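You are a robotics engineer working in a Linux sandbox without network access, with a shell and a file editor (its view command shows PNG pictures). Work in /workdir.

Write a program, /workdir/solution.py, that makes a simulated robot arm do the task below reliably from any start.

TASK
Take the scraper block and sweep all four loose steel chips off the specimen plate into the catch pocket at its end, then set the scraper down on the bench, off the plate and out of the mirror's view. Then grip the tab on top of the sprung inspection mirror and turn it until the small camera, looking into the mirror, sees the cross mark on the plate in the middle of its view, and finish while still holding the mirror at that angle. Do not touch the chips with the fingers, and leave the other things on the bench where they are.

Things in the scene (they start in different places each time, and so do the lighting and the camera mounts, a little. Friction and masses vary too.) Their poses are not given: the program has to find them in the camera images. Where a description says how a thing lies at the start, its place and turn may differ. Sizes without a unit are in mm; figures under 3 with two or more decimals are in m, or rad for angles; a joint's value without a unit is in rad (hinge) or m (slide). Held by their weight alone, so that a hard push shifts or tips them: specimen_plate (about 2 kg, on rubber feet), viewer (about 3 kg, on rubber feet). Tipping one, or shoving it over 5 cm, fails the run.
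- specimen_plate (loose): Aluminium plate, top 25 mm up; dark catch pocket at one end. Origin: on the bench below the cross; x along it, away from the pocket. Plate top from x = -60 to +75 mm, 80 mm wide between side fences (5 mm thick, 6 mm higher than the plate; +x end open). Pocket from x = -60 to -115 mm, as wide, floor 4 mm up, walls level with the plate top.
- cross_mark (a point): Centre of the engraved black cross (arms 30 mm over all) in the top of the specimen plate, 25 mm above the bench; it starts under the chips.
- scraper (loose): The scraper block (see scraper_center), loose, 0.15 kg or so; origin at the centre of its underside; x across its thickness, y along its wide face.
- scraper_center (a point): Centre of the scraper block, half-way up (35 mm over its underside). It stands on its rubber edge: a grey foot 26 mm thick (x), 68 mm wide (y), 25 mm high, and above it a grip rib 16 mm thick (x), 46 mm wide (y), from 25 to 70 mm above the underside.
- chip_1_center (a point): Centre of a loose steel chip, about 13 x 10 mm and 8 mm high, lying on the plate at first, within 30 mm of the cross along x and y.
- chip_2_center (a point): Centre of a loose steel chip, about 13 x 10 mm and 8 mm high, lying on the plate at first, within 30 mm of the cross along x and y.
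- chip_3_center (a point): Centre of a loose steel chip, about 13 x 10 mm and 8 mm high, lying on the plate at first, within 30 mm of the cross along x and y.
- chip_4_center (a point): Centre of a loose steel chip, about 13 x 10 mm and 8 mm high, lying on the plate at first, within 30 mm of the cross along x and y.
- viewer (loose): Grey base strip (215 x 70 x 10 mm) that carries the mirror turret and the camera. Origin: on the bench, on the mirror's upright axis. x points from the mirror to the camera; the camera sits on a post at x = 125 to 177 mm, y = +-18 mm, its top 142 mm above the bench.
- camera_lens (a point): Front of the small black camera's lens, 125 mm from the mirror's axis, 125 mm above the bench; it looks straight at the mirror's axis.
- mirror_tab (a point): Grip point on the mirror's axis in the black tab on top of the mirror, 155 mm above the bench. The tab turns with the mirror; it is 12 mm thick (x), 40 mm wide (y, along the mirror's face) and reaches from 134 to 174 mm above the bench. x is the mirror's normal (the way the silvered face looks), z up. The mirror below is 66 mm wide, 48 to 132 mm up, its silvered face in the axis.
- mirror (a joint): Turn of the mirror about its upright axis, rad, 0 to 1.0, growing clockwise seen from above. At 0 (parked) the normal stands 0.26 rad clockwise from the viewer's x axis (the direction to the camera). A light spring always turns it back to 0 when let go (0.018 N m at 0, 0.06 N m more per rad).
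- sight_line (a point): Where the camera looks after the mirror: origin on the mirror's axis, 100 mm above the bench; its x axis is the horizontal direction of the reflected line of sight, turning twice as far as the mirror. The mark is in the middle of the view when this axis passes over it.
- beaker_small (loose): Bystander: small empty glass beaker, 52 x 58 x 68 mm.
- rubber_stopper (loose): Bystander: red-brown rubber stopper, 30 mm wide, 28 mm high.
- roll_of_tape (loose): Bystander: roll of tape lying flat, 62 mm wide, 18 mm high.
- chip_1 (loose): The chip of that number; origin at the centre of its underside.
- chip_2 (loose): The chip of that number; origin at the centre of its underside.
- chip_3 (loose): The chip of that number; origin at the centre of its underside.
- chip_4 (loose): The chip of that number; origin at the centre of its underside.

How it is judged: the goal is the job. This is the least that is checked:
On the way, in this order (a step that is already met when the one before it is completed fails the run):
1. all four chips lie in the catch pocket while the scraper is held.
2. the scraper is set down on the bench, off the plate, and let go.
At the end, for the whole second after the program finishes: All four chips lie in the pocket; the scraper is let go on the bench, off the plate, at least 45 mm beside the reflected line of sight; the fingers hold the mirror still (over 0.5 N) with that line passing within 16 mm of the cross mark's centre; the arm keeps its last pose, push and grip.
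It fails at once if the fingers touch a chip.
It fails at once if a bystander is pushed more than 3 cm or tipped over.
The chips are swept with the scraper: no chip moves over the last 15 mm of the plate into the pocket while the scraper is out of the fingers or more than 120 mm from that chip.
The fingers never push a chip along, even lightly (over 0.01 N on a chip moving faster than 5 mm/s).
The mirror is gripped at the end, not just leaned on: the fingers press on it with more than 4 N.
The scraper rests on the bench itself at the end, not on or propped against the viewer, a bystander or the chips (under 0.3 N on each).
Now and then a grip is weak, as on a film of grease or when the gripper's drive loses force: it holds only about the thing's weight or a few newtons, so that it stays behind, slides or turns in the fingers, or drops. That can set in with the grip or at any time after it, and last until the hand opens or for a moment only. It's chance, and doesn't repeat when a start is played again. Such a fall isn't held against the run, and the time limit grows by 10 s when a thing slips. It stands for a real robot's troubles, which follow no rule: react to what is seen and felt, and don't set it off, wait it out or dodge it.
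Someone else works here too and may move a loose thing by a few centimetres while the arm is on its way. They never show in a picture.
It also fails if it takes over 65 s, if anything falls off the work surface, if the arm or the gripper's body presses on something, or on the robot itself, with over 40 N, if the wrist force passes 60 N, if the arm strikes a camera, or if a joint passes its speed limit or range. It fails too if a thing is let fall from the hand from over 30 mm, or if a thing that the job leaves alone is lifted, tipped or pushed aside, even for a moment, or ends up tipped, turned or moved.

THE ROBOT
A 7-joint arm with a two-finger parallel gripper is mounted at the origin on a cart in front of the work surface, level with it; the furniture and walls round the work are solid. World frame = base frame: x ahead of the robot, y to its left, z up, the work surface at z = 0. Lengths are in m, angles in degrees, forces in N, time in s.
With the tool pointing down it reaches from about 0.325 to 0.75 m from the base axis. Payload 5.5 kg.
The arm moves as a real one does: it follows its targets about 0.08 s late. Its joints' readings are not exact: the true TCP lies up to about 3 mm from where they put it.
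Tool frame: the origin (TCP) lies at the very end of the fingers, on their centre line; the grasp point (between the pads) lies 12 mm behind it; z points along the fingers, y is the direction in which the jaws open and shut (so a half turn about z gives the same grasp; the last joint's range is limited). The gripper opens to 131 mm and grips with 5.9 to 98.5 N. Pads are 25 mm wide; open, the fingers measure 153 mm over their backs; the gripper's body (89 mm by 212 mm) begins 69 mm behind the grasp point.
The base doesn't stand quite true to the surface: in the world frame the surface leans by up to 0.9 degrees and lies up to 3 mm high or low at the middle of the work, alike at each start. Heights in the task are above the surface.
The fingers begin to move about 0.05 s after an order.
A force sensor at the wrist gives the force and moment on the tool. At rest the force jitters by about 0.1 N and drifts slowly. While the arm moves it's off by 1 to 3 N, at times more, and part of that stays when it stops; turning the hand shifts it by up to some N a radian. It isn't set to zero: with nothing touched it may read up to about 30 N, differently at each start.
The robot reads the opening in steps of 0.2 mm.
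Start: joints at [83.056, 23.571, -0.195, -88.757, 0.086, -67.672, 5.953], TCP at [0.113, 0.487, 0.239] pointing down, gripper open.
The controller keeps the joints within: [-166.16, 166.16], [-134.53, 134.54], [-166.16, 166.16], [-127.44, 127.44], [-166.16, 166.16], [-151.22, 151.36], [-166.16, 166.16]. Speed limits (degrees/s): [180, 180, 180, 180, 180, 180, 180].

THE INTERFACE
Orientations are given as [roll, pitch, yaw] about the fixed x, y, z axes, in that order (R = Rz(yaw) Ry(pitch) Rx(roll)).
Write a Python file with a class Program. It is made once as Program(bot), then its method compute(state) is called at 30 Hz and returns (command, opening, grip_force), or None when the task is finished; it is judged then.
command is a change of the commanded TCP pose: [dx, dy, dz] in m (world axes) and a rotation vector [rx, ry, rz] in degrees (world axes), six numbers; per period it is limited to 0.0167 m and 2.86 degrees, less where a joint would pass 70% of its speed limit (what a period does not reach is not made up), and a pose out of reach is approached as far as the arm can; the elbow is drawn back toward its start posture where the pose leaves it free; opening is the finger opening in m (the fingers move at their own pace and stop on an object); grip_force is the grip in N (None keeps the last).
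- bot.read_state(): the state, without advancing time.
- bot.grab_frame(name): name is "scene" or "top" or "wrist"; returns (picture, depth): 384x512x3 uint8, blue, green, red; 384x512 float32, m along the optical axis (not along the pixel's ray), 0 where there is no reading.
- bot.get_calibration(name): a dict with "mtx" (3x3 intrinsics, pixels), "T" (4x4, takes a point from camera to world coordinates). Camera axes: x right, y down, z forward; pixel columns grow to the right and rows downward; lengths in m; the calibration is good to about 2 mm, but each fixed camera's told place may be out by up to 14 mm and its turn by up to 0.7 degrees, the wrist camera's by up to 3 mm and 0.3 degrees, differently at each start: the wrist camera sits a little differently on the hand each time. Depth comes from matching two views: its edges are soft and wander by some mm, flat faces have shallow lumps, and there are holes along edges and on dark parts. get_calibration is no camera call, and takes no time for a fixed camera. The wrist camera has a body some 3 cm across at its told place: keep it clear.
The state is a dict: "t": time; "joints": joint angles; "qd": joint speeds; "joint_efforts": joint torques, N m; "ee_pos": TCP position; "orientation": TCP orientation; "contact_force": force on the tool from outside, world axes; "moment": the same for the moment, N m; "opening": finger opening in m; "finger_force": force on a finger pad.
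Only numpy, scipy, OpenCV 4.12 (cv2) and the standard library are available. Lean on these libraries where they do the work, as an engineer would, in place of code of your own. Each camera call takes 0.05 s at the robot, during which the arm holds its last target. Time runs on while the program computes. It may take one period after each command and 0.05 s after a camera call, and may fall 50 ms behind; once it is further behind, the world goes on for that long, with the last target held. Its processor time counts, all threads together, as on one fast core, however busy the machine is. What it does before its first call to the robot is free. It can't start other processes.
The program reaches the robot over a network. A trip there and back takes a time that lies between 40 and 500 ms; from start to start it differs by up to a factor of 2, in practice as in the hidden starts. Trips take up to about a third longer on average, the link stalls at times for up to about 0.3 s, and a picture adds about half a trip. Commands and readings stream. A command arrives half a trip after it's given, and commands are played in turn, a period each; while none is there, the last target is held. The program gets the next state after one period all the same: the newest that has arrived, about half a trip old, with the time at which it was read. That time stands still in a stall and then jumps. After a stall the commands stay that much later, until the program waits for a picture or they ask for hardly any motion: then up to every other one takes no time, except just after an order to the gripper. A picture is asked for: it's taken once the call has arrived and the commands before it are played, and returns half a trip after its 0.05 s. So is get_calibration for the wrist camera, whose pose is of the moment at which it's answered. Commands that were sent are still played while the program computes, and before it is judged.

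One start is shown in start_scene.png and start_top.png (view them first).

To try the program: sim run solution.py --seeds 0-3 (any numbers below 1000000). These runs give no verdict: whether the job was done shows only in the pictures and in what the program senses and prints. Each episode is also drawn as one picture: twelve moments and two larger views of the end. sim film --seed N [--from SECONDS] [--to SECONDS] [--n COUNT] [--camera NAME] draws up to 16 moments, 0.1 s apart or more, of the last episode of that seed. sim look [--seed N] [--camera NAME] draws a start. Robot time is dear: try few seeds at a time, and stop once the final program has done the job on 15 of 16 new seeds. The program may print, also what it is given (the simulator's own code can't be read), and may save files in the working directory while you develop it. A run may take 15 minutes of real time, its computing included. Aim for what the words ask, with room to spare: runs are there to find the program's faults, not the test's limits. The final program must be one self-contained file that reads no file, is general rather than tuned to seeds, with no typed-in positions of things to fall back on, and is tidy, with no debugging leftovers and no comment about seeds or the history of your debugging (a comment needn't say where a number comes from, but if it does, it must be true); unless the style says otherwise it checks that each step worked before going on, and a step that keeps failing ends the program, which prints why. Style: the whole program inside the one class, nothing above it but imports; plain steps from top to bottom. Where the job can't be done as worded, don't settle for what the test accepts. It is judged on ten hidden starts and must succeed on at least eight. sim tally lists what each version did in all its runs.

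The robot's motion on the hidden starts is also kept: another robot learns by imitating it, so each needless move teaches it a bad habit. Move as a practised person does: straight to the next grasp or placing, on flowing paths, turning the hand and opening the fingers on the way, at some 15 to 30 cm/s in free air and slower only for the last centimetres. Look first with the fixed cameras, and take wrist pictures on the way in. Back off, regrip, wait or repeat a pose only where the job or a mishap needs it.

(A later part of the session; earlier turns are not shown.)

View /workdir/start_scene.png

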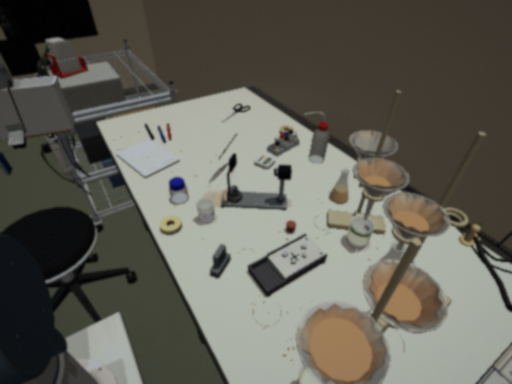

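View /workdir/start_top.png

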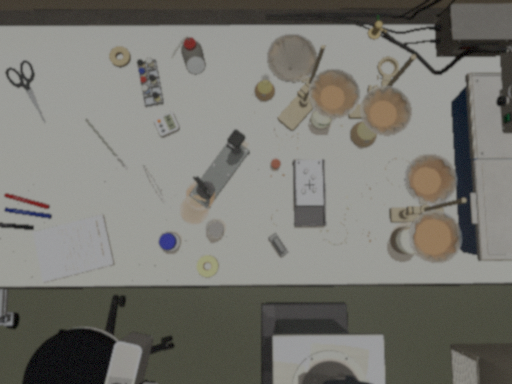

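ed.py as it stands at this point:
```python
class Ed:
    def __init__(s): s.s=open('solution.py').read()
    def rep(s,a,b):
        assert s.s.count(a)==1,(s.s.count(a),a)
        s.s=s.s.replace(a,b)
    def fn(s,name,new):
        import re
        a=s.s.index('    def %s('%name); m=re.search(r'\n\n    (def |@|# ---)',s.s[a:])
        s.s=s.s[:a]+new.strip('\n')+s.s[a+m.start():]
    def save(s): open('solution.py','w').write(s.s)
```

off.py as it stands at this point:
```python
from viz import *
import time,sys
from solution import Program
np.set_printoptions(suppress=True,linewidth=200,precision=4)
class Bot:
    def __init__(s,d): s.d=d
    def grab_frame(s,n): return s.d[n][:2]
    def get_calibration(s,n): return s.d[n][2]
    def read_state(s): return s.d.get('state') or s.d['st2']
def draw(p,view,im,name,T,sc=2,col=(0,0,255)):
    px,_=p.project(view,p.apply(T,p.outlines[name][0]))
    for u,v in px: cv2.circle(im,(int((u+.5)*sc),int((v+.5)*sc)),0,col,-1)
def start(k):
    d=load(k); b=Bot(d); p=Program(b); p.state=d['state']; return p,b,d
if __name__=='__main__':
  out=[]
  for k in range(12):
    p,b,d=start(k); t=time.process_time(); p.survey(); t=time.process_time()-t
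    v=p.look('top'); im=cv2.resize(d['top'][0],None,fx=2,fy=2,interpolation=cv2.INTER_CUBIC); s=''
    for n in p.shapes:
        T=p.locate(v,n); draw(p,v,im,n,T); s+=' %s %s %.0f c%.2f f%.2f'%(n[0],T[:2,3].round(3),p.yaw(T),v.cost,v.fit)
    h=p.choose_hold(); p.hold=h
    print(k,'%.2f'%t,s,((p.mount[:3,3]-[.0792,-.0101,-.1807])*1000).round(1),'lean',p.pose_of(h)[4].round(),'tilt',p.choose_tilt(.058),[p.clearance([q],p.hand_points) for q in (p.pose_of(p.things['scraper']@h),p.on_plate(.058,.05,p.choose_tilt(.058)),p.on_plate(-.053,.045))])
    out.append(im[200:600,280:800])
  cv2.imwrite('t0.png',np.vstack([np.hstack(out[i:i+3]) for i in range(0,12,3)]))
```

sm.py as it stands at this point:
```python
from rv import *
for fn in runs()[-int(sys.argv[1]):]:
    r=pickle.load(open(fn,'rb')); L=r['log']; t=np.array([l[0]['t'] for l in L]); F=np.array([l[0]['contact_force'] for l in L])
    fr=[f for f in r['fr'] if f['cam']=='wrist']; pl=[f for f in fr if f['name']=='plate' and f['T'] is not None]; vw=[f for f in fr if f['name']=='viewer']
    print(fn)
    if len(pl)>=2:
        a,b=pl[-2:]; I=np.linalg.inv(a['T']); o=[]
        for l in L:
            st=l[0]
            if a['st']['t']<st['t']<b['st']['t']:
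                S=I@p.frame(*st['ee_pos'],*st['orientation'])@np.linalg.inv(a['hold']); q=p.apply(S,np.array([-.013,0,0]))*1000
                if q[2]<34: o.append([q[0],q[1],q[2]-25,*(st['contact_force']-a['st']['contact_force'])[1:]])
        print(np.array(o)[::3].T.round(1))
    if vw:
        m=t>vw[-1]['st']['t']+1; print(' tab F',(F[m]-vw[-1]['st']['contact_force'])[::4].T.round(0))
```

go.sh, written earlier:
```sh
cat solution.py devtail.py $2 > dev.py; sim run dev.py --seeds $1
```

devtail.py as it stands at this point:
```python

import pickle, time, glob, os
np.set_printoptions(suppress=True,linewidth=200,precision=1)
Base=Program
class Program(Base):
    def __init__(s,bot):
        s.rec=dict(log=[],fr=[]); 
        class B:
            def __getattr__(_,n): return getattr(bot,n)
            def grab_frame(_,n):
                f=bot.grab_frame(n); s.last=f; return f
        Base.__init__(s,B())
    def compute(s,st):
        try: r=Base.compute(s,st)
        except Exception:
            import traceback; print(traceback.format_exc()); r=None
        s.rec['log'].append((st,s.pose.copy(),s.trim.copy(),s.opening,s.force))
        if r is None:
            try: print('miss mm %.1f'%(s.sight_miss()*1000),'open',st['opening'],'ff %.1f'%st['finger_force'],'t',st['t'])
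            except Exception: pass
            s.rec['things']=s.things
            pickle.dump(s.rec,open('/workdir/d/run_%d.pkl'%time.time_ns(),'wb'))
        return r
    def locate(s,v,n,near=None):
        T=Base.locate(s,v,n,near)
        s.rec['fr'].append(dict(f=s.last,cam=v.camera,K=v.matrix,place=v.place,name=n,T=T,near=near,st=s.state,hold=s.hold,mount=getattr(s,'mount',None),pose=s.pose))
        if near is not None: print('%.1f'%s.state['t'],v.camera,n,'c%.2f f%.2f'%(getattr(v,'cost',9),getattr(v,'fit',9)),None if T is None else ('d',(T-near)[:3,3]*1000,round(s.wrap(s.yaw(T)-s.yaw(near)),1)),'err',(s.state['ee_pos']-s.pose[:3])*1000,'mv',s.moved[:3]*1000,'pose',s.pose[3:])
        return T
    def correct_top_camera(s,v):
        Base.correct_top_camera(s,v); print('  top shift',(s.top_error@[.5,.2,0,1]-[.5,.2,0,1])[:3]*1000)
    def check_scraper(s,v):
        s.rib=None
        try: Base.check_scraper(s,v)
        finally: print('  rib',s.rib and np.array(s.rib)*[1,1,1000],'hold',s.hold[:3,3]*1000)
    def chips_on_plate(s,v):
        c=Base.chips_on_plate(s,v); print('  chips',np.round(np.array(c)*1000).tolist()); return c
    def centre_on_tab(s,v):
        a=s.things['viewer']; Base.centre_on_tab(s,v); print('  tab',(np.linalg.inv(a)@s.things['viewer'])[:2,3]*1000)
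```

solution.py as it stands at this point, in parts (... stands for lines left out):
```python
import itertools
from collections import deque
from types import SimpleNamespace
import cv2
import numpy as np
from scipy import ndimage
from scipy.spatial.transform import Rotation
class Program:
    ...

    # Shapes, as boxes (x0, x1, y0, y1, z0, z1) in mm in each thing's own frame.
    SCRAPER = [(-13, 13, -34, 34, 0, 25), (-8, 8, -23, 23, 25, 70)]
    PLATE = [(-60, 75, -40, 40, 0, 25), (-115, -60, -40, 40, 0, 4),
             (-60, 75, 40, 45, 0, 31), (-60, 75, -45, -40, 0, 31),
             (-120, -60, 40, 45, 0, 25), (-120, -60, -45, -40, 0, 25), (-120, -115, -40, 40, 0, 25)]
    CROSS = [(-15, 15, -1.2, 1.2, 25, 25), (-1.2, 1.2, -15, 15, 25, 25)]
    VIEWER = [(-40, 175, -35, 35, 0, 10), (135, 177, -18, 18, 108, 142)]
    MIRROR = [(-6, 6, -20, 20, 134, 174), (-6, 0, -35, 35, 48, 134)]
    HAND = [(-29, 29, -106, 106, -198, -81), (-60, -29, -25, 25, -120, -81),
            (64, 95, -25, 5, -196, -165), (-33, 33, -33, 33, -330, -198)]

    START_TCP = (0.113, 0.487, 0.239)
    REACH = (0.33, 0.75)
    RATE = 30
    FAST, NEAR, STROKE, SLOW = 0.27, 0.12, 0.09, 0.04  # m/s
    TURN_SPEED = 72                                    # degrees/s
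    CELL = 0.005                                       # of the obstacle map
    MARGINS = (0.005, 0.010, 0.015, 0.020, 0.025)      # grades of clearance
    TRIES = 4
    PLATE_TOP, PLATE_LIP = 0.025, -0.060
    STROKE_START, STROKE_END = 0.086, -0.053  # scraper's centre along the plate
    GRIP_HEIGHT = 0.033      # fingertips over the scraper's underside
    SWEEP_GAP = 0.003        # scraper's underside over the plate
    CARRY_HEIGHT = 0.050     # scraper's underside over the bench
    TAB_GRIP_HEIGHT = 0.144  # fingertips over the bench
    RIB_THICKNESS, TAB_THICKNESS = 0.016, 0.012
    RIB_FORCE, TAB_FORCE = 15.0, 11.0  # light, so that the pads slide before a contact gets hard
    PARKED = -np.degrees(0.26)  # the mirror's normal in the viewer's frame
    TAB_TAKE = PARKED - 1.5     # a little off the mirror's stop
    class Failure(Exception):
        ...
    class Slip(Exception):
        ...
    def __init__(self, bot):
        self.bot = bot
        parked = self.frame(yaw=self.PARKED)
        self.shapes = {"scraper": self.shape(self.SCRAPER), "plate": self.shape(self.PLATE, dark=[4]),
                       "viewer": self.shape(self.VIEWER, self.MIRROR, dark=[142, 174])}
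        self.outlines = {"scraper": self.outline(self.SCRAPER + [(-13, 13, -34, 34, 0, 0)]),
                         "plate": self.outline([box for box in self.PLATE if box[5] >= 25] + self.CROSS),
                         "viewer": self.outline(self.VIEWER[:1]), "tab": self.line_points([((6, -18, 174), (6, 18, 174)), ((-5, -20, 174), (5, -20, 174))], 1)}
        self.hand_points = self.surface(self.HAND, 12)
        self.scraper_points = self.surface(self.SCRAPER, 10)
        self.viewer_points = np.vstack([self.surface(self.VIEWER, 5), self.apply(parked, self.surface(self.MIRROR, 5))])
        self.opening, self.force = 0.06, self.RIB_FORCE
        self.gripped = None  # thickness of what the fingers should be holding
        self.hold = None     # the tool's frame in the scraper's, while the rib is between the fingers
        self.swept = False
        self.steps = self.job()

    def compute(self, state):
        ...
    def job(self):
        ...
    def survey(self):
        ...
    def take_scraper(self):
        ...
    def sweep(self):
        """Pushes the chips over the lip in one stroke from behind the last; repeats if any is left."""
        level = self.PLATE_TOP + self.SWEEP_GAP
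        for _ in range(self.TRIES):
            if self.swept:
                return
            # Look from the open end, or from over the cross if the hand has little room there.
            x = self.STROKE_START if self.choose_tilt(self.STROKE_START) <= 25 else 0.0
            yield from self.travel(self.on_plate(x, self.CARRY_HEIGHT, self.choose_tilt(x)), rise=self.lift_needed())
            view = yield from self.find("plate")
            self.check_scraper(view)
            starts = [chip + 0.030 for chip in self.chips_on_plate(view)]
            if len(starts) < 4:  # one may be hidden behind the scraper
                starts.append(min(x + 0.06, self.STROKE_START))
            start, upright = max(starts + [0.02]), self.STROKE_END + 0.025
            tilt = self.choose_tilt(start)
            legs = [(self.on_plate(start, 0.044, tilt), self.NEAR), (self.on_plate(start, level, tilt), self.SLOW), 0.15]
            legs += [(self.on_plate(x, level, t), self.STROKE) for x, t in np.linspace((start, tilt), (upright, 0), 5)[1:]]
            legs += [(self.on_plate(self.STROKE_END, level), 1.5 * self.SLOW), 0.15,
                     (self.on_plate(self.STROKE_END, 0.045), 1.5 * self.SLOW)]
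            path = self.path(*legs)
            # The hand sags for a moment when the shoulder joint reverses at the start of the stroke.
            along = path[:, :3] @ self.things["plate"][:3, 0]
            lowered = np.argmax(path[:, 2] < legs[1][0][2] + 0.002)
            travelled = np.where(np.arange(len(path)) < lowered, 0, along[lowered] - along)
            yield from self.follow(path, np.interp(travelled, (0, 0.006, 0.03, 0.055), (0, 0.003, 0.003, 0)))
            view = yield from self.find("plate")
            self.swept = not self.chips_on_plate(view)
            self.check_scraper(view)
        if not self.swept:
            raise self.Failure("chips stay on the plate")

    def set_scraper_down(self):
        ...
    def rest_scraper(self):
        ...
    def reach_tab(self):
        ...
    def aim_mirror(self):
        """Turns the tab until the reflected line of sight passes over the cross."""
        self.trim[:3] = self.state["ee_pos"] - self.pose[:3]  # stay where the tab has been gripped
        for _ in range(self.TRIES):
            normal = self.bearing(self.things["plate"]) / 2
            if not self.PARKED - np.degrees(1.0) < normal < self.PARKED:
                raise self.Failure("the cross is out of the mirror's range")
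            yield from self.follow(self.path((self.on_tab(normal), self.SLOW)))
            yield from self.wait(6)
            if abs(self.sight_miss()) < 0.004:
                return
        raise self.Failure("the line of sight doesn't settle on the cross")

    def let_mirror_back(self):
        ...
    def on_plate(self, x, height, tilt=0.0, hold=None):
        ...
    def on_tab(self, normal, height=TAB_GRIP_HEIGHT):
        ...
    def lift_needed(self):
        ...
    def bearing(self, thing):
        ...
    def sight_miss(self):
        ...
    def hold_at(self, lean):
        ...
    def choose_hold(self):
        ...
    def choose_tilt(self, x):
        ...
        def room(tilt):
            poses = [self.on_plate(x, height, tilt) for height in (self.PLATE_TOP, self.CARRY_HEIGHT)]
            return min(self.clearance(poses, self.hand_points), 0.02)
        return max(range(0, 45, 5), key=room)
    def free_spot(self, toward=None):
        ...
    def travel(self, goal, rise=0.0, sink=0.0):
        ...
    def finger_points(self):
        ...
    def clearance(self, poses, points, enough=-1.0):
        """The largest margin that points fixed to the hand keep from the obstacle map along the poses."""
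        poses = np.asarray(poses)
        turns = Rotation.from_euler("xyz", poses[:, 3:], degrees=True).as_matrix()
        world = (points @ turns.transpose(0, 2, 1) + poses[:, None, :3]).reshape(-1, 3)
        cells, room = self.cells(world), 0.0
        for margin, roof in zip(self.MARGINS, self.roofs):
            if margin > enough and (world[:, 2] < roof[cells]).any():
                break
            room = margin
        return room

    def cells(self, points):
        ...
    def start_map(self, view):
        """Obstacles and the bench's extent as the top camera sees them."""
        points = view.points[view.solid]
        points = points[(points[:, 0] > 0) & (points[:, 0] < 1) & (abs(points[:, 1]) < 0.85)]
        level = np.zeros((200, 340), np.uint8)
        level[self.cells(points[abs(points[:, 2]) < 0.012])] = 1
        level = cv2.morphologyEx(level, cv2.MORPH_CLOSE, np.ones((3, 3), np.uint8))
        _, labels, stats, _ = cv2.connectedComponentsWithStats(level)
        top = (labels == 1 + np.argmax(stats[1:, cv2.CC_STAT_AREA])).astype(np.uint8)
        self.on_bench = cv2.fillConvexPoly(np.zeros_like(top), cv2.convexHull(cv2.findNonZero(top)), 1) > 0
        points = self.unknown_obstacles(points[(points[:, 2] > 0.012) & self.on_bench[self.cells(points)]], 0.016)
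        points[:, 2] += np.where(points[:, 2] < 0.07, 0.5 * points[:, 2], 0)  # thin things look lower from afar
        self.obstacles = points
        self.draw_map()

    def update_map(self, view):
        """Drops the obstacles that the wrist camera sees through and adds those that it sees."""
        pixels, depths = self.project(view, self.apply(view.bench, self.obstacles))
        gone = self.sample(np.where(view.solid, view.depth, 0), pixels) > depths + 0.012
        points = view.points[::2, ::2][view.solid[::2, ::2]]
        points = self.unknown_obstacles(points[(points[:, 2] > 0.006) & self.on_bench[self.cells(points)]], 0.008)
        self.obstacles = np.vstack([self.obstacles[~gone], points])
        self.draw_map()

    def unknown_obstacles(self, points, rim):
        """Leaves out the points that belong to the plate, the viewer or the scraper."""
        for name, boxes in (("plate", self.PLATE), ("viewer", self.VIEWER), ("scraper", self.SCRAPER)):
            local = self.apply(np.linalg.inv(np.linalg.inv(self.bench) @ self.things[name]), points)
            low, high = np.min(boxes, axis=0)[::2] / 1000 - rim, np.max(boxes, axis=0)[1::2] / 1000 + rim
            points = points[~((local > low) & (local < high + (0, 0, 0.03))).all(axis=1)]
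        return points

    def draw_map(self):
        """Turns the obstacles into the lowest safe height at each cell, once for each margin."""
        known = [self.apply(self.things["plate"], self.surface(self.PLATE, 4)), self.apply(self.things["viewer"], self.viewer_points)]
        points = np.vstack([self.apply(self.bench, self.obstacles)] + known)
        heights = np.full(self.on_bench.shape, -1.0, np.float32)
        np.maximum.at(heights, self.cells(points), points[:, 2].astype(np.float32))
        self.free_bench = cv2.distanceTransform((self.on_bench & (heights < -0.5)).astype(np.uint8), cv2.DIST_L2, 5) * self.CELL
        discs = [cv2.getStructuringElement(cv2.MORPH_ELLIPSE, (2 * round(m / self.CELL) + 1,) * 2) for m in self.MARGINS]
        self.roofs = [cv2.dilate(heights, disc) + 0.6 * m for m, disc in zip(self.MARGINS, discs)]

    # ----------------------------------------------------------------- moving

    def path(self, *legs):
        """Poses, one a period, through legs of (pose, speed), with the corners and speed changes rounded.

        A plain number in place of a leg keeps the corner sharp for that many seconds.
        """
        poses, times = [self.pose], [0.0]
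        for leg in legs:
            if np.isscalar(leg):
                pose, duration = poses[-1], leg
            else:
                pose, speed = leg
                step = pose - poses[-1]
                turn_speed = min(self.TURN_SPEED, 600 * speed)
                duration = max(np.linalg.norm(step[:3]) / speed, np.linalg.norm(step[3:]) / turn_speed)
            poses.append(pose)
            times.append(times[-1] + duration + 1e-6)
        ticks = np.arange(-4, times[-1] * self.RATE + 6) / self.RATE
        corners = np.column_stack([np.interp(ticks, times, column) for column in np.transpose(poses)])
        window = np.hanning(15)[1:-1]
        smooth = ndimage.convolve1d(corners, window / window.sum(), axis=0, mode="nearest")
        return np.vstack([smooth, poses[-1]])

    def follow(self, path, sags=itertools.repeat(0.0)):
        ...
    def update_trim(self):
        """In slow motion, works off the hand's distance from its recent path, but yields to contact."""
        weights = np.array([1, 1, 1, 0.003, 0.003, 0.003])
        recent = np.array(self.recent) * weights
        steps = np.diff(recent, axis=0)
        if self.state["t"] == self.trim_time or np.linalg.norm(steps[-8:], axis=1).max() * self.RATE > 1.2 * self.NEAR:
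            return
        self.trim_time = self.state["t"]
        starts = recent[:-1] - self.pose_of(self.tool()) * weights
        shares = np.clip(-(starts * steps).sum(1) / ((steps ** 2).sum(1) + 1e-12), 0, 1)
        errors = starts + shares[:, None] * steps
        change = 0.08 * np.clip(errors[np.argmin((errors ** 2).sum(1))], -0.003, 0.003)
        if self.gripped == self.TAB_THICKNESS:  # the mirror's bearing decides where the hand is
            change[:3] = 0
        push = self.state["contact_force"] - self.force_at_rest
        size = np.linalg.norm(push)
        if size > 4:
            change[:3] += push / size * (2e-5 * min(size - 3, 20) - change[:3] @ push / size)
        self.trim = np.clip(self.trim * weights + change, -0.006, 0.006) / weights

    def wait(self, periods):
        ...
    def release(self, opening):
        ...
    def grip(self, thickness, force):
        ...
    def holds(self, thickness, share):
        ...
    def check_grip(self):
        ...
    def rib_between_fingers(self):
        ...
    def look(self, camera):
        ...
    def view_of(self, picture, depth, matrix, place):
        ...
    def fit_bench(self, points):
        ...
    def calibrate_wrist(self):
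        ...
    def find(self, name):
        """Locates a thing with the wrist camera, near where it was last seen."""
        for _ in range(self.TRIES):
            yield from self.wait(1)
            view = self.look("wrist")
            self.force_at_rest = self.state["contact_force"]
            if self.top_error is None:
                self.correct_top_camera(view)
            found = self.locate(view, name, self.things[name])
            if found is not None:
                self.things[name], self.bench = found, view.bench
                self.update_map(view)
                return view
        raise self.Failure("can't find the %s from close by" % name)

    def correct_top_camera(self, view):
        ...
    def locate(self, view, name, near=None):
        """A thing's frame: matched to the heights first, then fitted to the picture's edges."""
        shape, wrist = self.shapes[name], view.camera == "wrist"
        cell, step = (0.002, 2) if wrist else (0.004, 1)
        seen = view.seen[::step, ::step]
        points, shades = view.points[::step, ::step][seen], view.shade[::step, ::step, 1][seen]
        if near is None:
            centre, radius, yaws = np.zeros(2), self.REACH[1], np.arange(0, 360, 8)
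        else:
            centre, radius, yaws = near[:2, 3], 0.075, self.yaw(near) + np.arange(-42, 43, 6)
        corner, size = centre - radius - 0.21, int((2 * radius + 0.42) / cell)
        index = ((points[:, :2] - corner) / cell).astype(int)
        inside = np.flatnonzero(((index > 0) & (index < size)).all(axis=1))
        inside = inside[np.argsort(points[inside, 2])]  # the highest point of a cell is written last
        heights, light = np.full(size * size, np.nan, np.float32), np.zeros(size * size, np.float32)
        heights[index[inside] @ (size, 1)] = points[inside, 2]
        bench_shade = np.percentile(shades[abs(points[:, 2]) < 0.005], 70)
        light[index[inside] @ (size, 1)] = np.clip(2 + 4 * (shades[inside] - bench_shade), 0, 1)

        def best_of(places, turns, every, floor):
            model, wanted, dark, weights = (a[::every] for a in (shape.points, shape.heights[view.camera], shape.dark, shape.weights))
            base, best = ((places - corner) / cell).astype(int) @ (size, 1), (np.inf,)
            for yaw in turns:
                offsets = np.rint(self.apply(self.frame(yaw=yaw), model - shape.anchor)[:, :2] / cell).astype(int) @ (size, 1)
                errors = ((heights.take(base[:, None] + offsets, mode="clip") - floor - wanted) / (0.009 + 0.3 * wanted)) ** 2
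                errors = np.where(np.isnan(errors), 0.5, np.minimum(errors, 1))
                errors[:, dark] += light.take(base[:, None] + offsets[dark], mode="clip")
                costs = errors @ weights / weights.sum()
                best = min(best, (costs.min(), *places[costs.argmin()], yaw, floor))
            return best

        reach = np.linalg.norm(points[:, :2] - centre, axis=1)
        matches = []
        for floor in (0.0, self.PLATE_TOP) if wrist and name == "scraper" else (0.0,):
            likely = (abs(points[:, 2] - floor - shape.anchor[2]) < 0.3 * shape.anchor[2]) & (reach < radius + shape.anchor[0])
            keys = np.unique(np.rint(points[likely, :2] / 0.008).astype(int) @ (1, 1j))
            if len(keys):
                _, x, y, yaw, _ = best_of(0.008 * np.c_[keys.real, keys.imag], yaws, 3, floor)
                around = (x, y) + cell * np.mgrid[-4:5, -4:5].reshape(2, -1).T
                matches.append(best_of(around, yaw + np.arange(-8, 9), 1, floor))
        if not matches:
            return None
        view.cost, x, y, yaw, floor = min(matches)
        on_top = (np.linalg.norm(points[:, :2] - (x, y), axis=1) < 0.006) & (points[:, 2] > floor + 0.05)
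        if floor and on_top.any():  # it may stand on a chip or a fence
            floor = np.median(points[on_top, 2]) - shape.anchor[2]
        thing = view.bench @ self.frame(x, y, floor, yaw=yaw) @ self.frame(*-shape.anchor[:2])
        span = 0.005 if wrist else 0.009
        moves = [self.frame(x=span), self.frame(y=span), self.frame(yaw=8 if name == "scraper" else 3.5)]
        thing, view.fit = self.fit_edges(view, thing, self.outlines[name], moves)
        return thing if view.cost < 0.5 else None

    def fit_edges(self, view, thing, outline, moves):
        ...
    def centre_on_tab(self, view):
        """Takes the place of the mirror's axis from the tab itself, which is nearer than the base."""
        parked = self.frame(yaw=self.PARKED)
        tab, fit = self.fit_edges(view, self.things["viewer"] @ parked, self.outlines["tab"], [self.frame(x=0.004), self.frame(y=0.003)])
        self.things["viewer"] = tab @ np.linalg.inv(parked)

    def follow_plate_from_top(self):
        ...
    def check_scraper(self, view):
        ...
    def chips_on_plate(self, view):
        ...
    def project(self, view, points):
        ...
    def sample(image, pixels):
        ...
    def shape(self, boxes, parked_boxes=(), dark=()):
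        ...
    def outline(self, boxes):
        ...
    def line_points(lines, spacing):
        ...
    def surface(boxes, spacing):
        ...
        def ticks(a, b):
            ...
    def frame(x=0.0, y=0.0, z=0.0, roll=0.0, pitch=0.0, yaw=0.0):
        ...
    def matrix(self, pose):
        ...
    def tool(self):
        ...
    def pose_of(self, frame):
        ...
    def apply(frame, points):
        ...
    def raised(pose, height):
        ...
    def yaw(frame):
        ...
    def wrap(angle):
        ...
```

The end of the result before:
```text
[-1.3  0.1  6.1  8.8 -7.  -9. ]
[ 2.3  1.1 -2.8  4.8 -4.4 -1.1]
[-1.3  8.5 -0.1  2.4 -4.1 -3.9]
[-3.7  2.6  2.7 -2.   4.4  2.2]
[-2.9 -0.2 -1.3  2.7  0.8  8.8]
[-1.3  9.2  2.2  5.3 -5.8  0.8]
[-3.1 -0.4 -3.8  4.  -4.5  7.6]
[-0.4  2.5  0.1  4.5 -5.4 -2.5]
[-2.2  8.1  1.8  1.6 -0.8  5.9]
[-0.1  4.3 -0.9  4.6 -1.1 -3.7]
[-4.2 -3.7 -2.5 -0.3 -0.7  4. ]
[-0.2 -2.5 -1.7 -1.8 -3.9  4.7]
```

```bash
cd /workdir; python3 - <<'E'
from ed import Ed
e=Ed()
e.rep("(-40, 175, -35, 35, 0, 10)","(-42.5, 172.5, -35, 35, 0, 10)")
e.rep("((-5, -20, 174), (5, -20, 174))","((-4, -19, 174), (4, -19, 174))")
e.rep("[self.frame(x=0.004), self.frame(y=0.003)]","[self.frame(x=0.002), self.frame(y=0.002)]")
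e.rep("span = 0.005 if wrist else 0.009","span = 0.005 if wrist else 0.012")
e.rep("HAND = [(-29, 29, -106, 106, -198, -81), (-60, -29, -25, 25, -120, -81),\n            (64,","HAND = [(-29, 29, -106, 106, -198, -160), (-29, 29, -106, 106, -120, -81), (-60, -29, -25, 25, -120, -81),\n            (64,")
e.rep("    TRIES = 4\n","    TALL = 0.2                                         # things above this are funnels, narrower below the rim\n    TRIES = 4\n")
e.rep("        cells, room = self.cells(world), 0.0\n","        cells, room = (np.int8(world[:, 2] < self.TALL + 0.01), *self.cells(world)), 0.0\n")
e.fn('draw_map','''
    def draw_map(self):
        """Turns the obstacles into the lowest safe height at each cell, for each margin, at and under the rims."""
        points = np.vstack([self.apply(self.bench, self.obstacles), self.apply(self.things["plate"], self.plate_points),
                            self.apply(self.things["viewer"], self.viewer_points)]).astype(np.float32)
        low, tall = np.full((2, *self.on_bench.shape), -1.0, np.float32)
        for heights, group in ((low, points[points[:, 2] < self.TALL]), (tall, points[points[:, 2] >= self.TALL])):
            np.maximum.at(heights, self.cells(group), group[:, 2])
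        tall = cv2.morphologyEx(tall, cv2.MORPH_CLOSE, self.disc(0.015))
        layers = np.maximum(low, tall), np.maximum(low, cv2.erode(tall, self.disc(0.02)))
        self.free_bench = cv2.distanceTransform(np.uint8(self.on_bench & (layers[0] < -0.5)), cv2.DIST_L2, 5) * self.CELL
        self.roofs = [np.array([cv2.dilate(layer, self.disc(m)) for layer in layers]) + 0.6 * m for m in self.MARGINS]

    def disc(self, radius):
        return cv2.getStructuringElement(cv2.MORPH_ELLIPSE, (2 * round(radius / self.CELL) + 1,) * 2)
''')
e.rep("        self.viewer_points =","        self.plate_points = self.surface(self.PLATE, 4)\n        self.viewer_points =")
e.rep("self.on_bench[self.cells(points)]], 0.016)","self.on_bench[self.cells(points)]], self.shapes, 0.018)")
e.rep("        points = self.unknown_obstacles(points[(points[:, 2] > 0.006) & self.on_bench[self.cells(points)]], 0.008)\n","""        points = points[(points[:, 2] > 0.006) & self.on_bench[self.cells(points)]]
        points = self.without(points, ["plate", "scraper"], 0.008)
""")
e.rep("        points = self.unknown_obstacles(points[(points[:, 2] > 0.012) & self.on_bench[self.cells(points)]], self.shapes, 0.018)\n","""        points = points[(points[:, 2] > 0.012) & self.on_bench[self.cells(points)]]
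        points = self.without(points, ["plate", "scraper", "viewer"], 0.018)
""")
e.fn('unknown_obstacles','''
    def without(self, points, names, rim):
        """Leaves out the points that belong to the named things."""
        for name in names:
            boxes = getattr(self, name.upper())
            local = self.apply(np.linalg.inv(self.things[name]) @ self.bench, points)
            low, high = np.min(boxes, axis=0)[::2] / 1000 - rim, np.max(boxes, axis=0)[1::2] / 1000 + rim
            points = points[~((local > low) & (local < high + (0, 0, 0.02))).all(axis=1)]
        return points
''')
e.rep('''            if found is not None:
                self.things[name], self.bench''','''            if found is not None:
                shift = (found - self.things[name])[:2, 3]
                if name == "plate" and np.linalg.norm(shift) < 0.016:  # the funnels keep their place beside it
                    self.obstacles[self.obstacles[:, 2] >= self.TALL, :2] += shift
                self.things[name], self.bench''')
e.rep('''            return min(self.clearance(poses, self.hand_points), 0.02)
        return max(range(0, 45, 5), key=room)''','''            return min(self.clearance(poses, self.hand_points), 0.015)
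        return max(range(0, 36, 3), key=room)''')
e.rep("self.choose_tilt(self.STROKE_START) <= 25 else 0.0","self.choose_tilt(self.STROKE_START) <= 15 else -0.005")
e.rep('''                turn_speed = min(self.TURN_SPEED, 600 * speed)
                duration = max(np.linalg.norm(step[:3]) / speed, np.linalg.norm(step[3:]) / turn_speed)
''','''                # Tilting swings the whole forearm, so it is paced by the wrist's speed.
                duration = max(np.linalg.norm(step[:3]) / speed, np.linalg.norm(step[3:5]) / (180 * speed),
                               np.linalg.norm(step[3:]) / min(self.TURN_SPEED, 600 * speed))
''')
e.rep('''        push = self.state["contact_force"] - self.force_at_rest
''','''        push = self.state["contact_force"] - self.force_at_rest
        if self.gripped == self.TAB_THICKNESS:  # the bearing decides where the hand is, and can take some weight
            change[:3], push[2] = 0.0, min(push[2], 0.0)
''')
e.rep('''        if self.gripped == self.TAB_THICKNESS:  # the mirror's bearing decides where the hand is
            change[:3] = 0
''','')
e.rep("2e-5 * min(size - 3, 20)","1.5e-5 * min(size - 3, 20)")
e.rep('''            yield from self.wait(6)
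            if abs''','''            view = self.look("wrist")
            viewer, fit = self.fit_edges(view, self.things["viewer"], self.outlines["viewer"],
                                         [self.frame(x=0.004), self.frame(y=0.004), self.frame(yaw=2)])
            self.dbg = (fit, (np.linalg.inv(self.things["viewer"]) @ viewer))
            if fit > 0.4:
                self.things["viewer"][:3, :3] = viewer[:3, :3]
            yield from self.wait(3)
            if abs''')
e.rep("abs(self.sight_miss()) < 0.004","abs(self.sight_miss()) < 0.005")
e.save()
E
sed -i "s/^            s.rec\['things'\]=s.things/            if hasattr(s,'dbg'): print('final fit %.2f'%s.dbg[0],s.dbg[1][:2,3]*1000,'%.2f'%s.yaw(s.dbg[1]))\n&/" devtail.py
python3 off.py | cut -c95-; sh go.sh 6,7,3,11; python3 sm.py 4
```

```text
35 f0.44 [ 0.7 -1.   0.9] lean 0.0 tilt 0 [0.025, 0.025, 0.025]
33 f0.51 [0.3 1.8 0.5] lean 0.0 tilt 0 [0.025, 0.025, 0.025]
c0.30 f0.48 [ 1.3 -0.7 -0.3] lean 0.0 tilt 0 [0.025, 0.025, 0.025]
34 f0.42 [-1.1 -0.2  1.6] lean 0.0 tilt 0 [0.025, 0.025, 0.025]
.31 f0.38 [-1.4 -0.3 -2.4] lean 0.0 tilt 0 [0.025, 0.025, 0.025]
.36 f0.44 [-3.  -0.9 -1. ] lean 0.0 tilt 0 [0.025, 0.025, 0.025]
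0.35 f0.36 [-0.8 -1.1  2.3] lean 0.0 tilt 18 [0.025, 0.02, 0.025]
0.30 f0.45 [-0.8  0.6  0.9] lean 0.0 tilt 21 [0.025, 0.015, 0.025]
.30 f0.45 [-0.2  0.7  0.9] lean 24.0 tilt 0 [0.015, 0.025, 0.025]
c0.35 f0.43 [-1.1 -1.5  0.5] lean 0.0 tilt 0 [0.025, 0.025, 0.025]
c0.34 f0.43 [ 0.8  1.8 -1.5] lean 0.0 tilt 0 [0.025, 0.025, 0.025]
4 c0.32 f0.49 [ 1.5 -1.3 -0.9] lean 0.0 tilt 9 [0.025, 0.015, 0.025]
seed 6: ran (19.39 s, 0.38 s of it while the program computed)
  peaks (forces smoothed over 0.04 s; joint_speed as a share of its limit): {'wrist_N': 25.75, 'joint_speed': 0.34}
  printed:
      top shift [-5.   5.  -0.5]
    3.1 wrist scraper c0.15 f0.62 ('d', array([ 6.1,  5.2, -0.1]), np.float64(-1.0)) err [0.3 2.3 0.3] mv [ 0.2  0.1 -1. ] pose [180.1   0.6  45.5]
    6.7 wrist plate c0.18 f0.69 ('d', array([ 8.6, -0.6,  0.7]), np.float64(-0.6)) err [ 0.4 -0.6  0.4] mv [ 0.5 -0.1 -1.2] pose [180.7  -0.   85.5]
      rib [1075.    -1.3   70. ] hold [ 0.  -0.4 32.2]
      chips [47.0, 22.0]
    11.1 wrist plate c0.22 f0.69 ('d', array([ 0.3, -0.4,  0. ]), np.float64(-0.1)) err [ 0.4 -0.2  1.7] mv [0.4 0.1 0.4] pose [180.5   0.2  84.9]
      chips []
      rib [1088.    -1.7   70.1] hold [ 0.  -0.4 32.2]
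    13.3 wrist scraper c0.20 f0.68 ('d', array([-0.9, -1.3,  0. ]), np.float64(0.7)) err [-1.  -0.4  0.2] mv [-0.4  0.9 -0.4] pose [180.5   0.2  84.9]
    15.2 wrist viewer c0.29 f0.73 ('d', array([6.8, 2.2, 0.5]), np.float64(0.1)) err [0.1 1.5 0.5] mv [ 0.8 -0.7 -0.1] pose [180.6   0.4  52.4]
      tab [ 0.2 -0.3]
    15.4 top plate c0.23 f0.46 ('d', array([-0.1,  0. , -0.5]), np.float64(-0.1)) err [0.4 0.8 0.5] mv [ 0.8 -0.7 -0.1] pose [180.6   0.4  52.4]
    Done: chips in the pocket, scraper on the bench, mirror held on the cross.
    miss mm 0.6 open 0.01188 ff 11.0 t 18.0333
    final fit 0.70 [0.1 1. ] 0.10
seed 7: ran (19.22 s, 0.26 s of it while the program computed)
  peaks (forces smoothed over 0.04 s; joint_speed as a share of its limit): {'wrist_N': 21.77, 'joint_speed': 0.27}
  printed:
      top shift [-5.   0.   2.7]
    3.2 wrist scraper c0.17 f0.54 ('d', array([ 1.7,  0. , -0. ]), np.float64(-0.3)) err [0.7 2.1 1.1] mv [ 0.3 -0.3 -0.3] pose [180.   -0.2 104.2]
    6.7 wrist plate c0.19 f0.67 ('d', array([ 4. , -1.8, -0.5]), np.float64(-0.6)) err [-0.4  0.5  0. ] mv [-0.  -0.8 -0.2] pose [180.3   0.2  79.6]
      rib [1055.    -1.5   70.5] hold [ 0.  -0.3 33.7]
      chips [15.0, 25.0]
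    10.9 wrist plate c0.20 f0.67 ('d', array([ 0.3, -0.3,  0.2]), np.float64(0.0)) err [ 0.5 -2.2  1.7] mv [ 0.4 -1.9  0.4] pose [180.3   0.2  79. ]
      chips []
      rib [1042.    -1.    70.5] hold [ 0.  -0.3 33.7]
    13.3 wrist scraper c0.21 f0.61 ('d', array([-0.9, -1. ,  0.4]), np.float64(0.4)) err [-0.9  1.3  0.3] mv [ 0.1  0.4 -0. ] pose [180.3   0.3  79. ]
    15.2 wrist viewer c0.26 f0.72 ('d', array([2. , 1.2, 0.4]), np.float64(0.2)) err [-1.9  0.9 -0.1] mv [ 0.2  0.4 -0.6] pose [180.2   0.3  53.5]
      tab [-0.2 -0.5]
    15.4 top plate c0.21 f0.54 ('d', array([ 0.4, -0.4,  0. ]), np.float64(0.1)) err [-0.7  0.1  0.3] mv [ 0.2  0.4 -0.6] pose [180.2   0.3  53.5]
    Done: chips in the pocket, scraper on the bench, mirror held on the cross.
    miss mm -1.2 open 0.01188 ff 11.0 t 17.8667
    final fit 0.71 [-0.3  1.3] 0.00
seed 3: ran (18.85 s, 0.28 s of it while the program computed)
  peaks (forces smoothed over 0.04 s; joint_speed as a share of its limit): {'wrist_N': 23.58, 'joint_speed': 0.39}; upsets: ['scraper was moved 25 mm at 1.5 s']
  printed:
      top shift [ 5.1 20.1 -5.9]
    2.8 wrist scraper c0.14 f0.62 ('d', array([-18.6,  13.5,   0.1]), np.float64(1.1)) err [0.9 0.9 0.9] mv [ 0.5  0.1 -1.3] pose [180.9  -0.3 136.4]
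    6.3 wrist plate c0.22 f0.50 ('d', array([-9.2, -9.3,  0.1]), np.float64(-0.5)) err [0.9 1.8 0.1] mv [ 0.5  0.5 -0.5] pose [180.4   0.   93.7]
      rib [1062.    -1.2   70.2] hold [ 0.   0.2 32.8]
      chips [-10.0, 20.0, 64.0, -12.0]
    9.8 wrist plate c0.19 f0.58 ('d', array([ 7.6,  0.3, -0.5]), np.float64(0.1)) err [ 0.8 -0.2  0.1] mv [ 0.5 -0.2  0.2] pose [180.5   0.1  93.2]
      chips []
      rib [1054.    -1.    70.1] hold [ 0.   0.2 32.8]
    11.8 wrist scraper c0.20 f0.62 ('d', array([-0.7, -0.5, -0.1]), np.float64(0.3)) err [-0.3  0.5 -0.3] mv [-0.1 -0.1 -0.2] pose [180.5   0.1  93.2]
    14.0 wrist viewer c0.27 f0.69 ('d', array([-4.2, -5. ,  0.9]), np.float64(0.0)) err [-1.  -1.3 -2.4] mv [ 1.1 -1.  -0.9] pose [180.3   0.3  50.6]
      tab [ 0.2 -0.3]
    14.1 top plate c0.23 f0.54 ('d', array([ 0. , -0.2,  0.3]), np.float64(-0.2)) err [-0.7 -1.5 -2.4] mv [ 1.1 -1.  -0.9] pose [180.3   0.3  50.6]
    Done: chips in the pocket, scraper on the bench, mirror held on the cross.
    miss mm 1.7 open 0.01188 ff 11.0 t 17.5
    final fit 0.66 [1.3 0.5] 0.06
seed 11: ran (19.43 s, 0.23 s of it while the program computed)
  peaks (forces smoothed over 0.04 s; joint_speed as a share of its limit): {'wrist_N': 17.04, 'joint_speed': 0.28}
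  printed:
      top shift [20.2  0.  -6.7]
    2.8 wrist scraper c0.16 f0.68 ('d', array([-2.2,  6.3,  0. ]), np.float64(-0.9)) err [0.6 1.  0. ] mv [-0.1 -0.  -0.2] pose [181.1  -0.1  94.3]
    7.2 wrist plate c0.18 f0.62 ('d', array([ 2.3, -1.4, -0.7]), np.float64(-0.4)) err [0.8 0.3 0.2] mv [ 0.8  0.3 -0.8] pose [180.2   0.   71.3]
      rib [1053.    -1.5   70.9] hold [ 0.   1.  32.3]
      chips [48.0, -40.0, 38.0]
    11.0 wrist plate c0.22 f0.61 ('d', array([0.2, 0.1, 0.2]), np.float64(0.1)) err [ 0.5 -1.8  0.6] mv [ 0.4 -1.4  0.3] pose [180.1   0.2  70.9]
      chips []
      rib [1043.    -1.    70.8] hold [ 0.   1.  32.3]
    12.9 wrist scraper c0.22 f0.69 ('d', array([-0.7, -2.3,  0.5]), np.float64(-0.1)) err [ 0.1 -0.1 -0.2] mv [-0.1  1.2 -0.2] pose [180.2   0.2  70.9]
    15.0 wrist viewer c0.26 f0.68 ('d', array([ 1.4,  3. , -1.3]), np.float64(-0.0)) err [-0.1  0.4 -0.3] mv [ 0.3  0.1 -0.2] pose [180.2   0.1  51.2]
      tab [-0.1 -0.7]
    15.3 top plate c0.20 f0.52 ('d', array([ 0.4,  0.2, -0.1]), np.float64(-0.0)) err [ 0.1  0.4 -0.4] mv [ 0.3  0.1 -0.2] pose [180.2   0.1  51.2]
    Done: chips in the pocket, scraper on the bench, mirror held on the cross.
    miss mm 0.1 open 0.012045 ff 11.0 t 18.075
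    final fit 0.71 [-0.5  1. ] -0.02
seed 3 drawn, picture: /workdir/pics/film_24_3.png
seed 6 drawn, picture: /workdir/pics/film_24_6.png
seed 7 drawn, picture: /workdir/pics/film_24_7.png
seed 11 drawn, picture: /workdir/pics/film_24_11.png
4 run
d/run_1799215356792077521.pkl
[[ 80.8  80.8  80.   74.6  68.   65.1  56.3  47.7  38.2  29.9  19.8  12.5   3.   -6.8 -15.8 -24.1 -33.  -41.  -48.2 -53.8 -59.6 -64.2 -66.  -65.3]
 [  0.8   1.1   0.7   0.3   0.1  -0.1   0.1  -0.4   0.    0.1   0.2   0.1   0.1   0.1   0.    0.   -0.   -0.   -0.   -0.    0.   -0.    0.    0.1]
 [  7.7   4.7   3.    0.7   2.6   4.6   5.1   5.3   3.8   2.3   1.3   1.5   2.1   2.6   2.8   2.9   3.    3.    3.    2.9   2.9   3.    3.8   6.1]
 [ -1.1  -0.3  -0.7  -0.7   0.3  -0.7   0.1  -1.6  -1.6  -0.6  -0.4  -1.   -0.6  -0.8  -1.8  -0.8  -0.5  -0.5  -0.3  -1.1  -0.6  -0.7  -0.4  -1.3]
 [ -0.3  -0.5  -0.1  -1.3  -0.3  -0.4  -0.4   0.4   0.5   0.9   0.8   1.   -0.4   0.6   0.3   0.5   0.   -0.7  -0.3  -0.1  -0.5  -0.4  -0.5  -0.2]]
 tab F [[ 1.  0.  0.  1.  1.  0. -4. -5. -5. -7. -5. -3.  2.  2. -0.]
 [-1. -1. -0. -1. -2. -2. -1.  0. -1. -0.  1.  2.  2.  3.  1.]
 [ 1.  1.  0.  0.  9. 10. 20. 20. 23. 23. 18. 14.  8. -1.  5.]]
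d/run_1799215358821088542.pkl
[[ 63.3  62.4  61.1  54.4  48.5  40.6  32.3  24.5  17.2   9.1   2.3  -5.6 -13.  -21.2 -28.6 -36.9 -41.3 -48.6 -53.3 -60.2 -65.4 -66.6 -65.6]
 [ -1.6  -2.2  -2.   -3.3  -4.1  -2.9  -1.9  -1.3  -0.9  -0.4  -0.1   0.1   0.2   0.2   0.2   0.3   0.9   1.7   2.    2.8   1.2   0.6   0.4]
 [  8.7   5.    3.3   1.7   1.6   2.    2.6   2.8   2.4   2.7   3.2   4.3   5.    4.7   4.1   3.5   3.    1.1   0.7   0.8   2.7   4.6   7.6]
 [  0.1  -0.2   0.3   0.1  -0.6   0.1  -0.5  -0.5  -0.2   0.5  -1.9  -0.2   0.2  -0.2  -0.5  -1.   -0.4   0.2  -1.4   0.4  -0.8  -0.1   0.1]
 [ -0.3   0.5   0.1   1.2   0.5   1.2   1.   -0.1   1.1   1.    0.2  -0.8   0.3   0.8   0.3   1.1   0.9   0.1   2.4   1.    1.2  -0.1  -0.8]]
 tab F [[ 0. -0. -0.  0.  0. -6. -7. -7. -6. -1.  2.]
 [-1. -0. -0. -0. -2.  1. -0. -0.  2.  2.  2.]
 [-1.  0.  1.  0.  7. 24. 25. 25. 19. 10.  3.]]
d/run_1799215360276247004.pkl
[[ 41.4  40.5  39.2  30.6  26.4  20.   14.5   8.2   2.4  -4.   -9.6 -15.3 -21.1 -27.8 -34.1 -39.6 -44.  -50.8 -58.8 -64.  -65.9 -65.7]
 [ -2.6  -2.7  -3.   -5.4  -3.3  -2.8  -2.2  -1.7  -1.1  -0.4   0.2   0.6   0.6   0.4   0.2   0.2   1.9   1.1   2.8   3.6   2.2   1.6]
 [  8.    5.1   4.9   1.7   3.    3.3   3.4   3.2   3.1   3.5   4.4   5.6   4.8   3.6   3.    2.6   2.    0.6   0.6   2.    4.    6.6]
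 [ -0.8  -0.6   1.3   0.1   0.8  -0.6  -0.5  -0.3   0.2  -0.4  -0.2  -0.2  -0.8   0.6   0.7  -1.    0.3  -1.5   1.1   0.5   0.3   0.1]
 [ -1.   -1.9   0.4  -2.1  -0.2  -0.5  -0.7  -0.2  -0.5  -1.   -1.7  -0.7  -0.8  -1.1  -0.2  -1.5  -0.1   2.1  -1.5  -1.2  -1.2  -2.2]]
 tab F [[-1. -0. -0. -0. -2. -6. -6. -7. -3. -1. -2.]
 [-0. -0.  0.  0. -1. -0. -0. -0.  1.  2.  3.]
 [-1. -0.  0.  0.  7. 20. 21. 21. 15.  7.  9.]]
d/run_1799215361115869711.pkl
[[ 65.2  64.6  63.9  60.6  51.5  42.8  33.4  24.8  15.2   6.4  -4.2 -12.9 -24.  -32.1 -40.5 -48.8 -55.4 -61.  -65.1 -66.3 -65.5]
 [ -2.   -2.3  -2.8  -3.6  -3.5  -2.3  -1.1  -0.2   0.5   0.9   1.    1.    0.9   1.2   0.7  -1.7   0.3   2.5   1.4   0.5   0.3]
 [  8.5   4.7   3.3   2.7   2.2   3.6   4.8   4.7   3.3   2.    1.5   1.9   2.6   3.2   3.1   2.8   2.3   2.3   3.    4.1   7.2]
 [ -0.7  -0.3  -0.3   0.1  -1.1  -1.4  -2.   -2.1  -1.6   0.7   0.   -0.3  -0.2  -0.1  -0.6  -2.4  -0.4   0.4  -0.5  -0.4  -0. ]
 [  0.   -1.   -0.5   0.1   0.3   1.2   0.2   0.3   1.1   0.   -0.2  -1.2  -0.5  -0.1  -0.6   1.    0.1   0.4  -0.1  -0.2  -0.2]]
 tab F [[ 0.  0.  0. -0.  9. -2. -4. -4. -2. -1. -3. -3. -5. -5.]
 [ 1.  1. -0.  1. -4.  2.  0.  0.  1.  2.  2.  2.  2.  2.]
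 [-0. -0. -0. -1. -3.  7. 12. 10.  7. 10. 11. 12. 14. 14.]]
```

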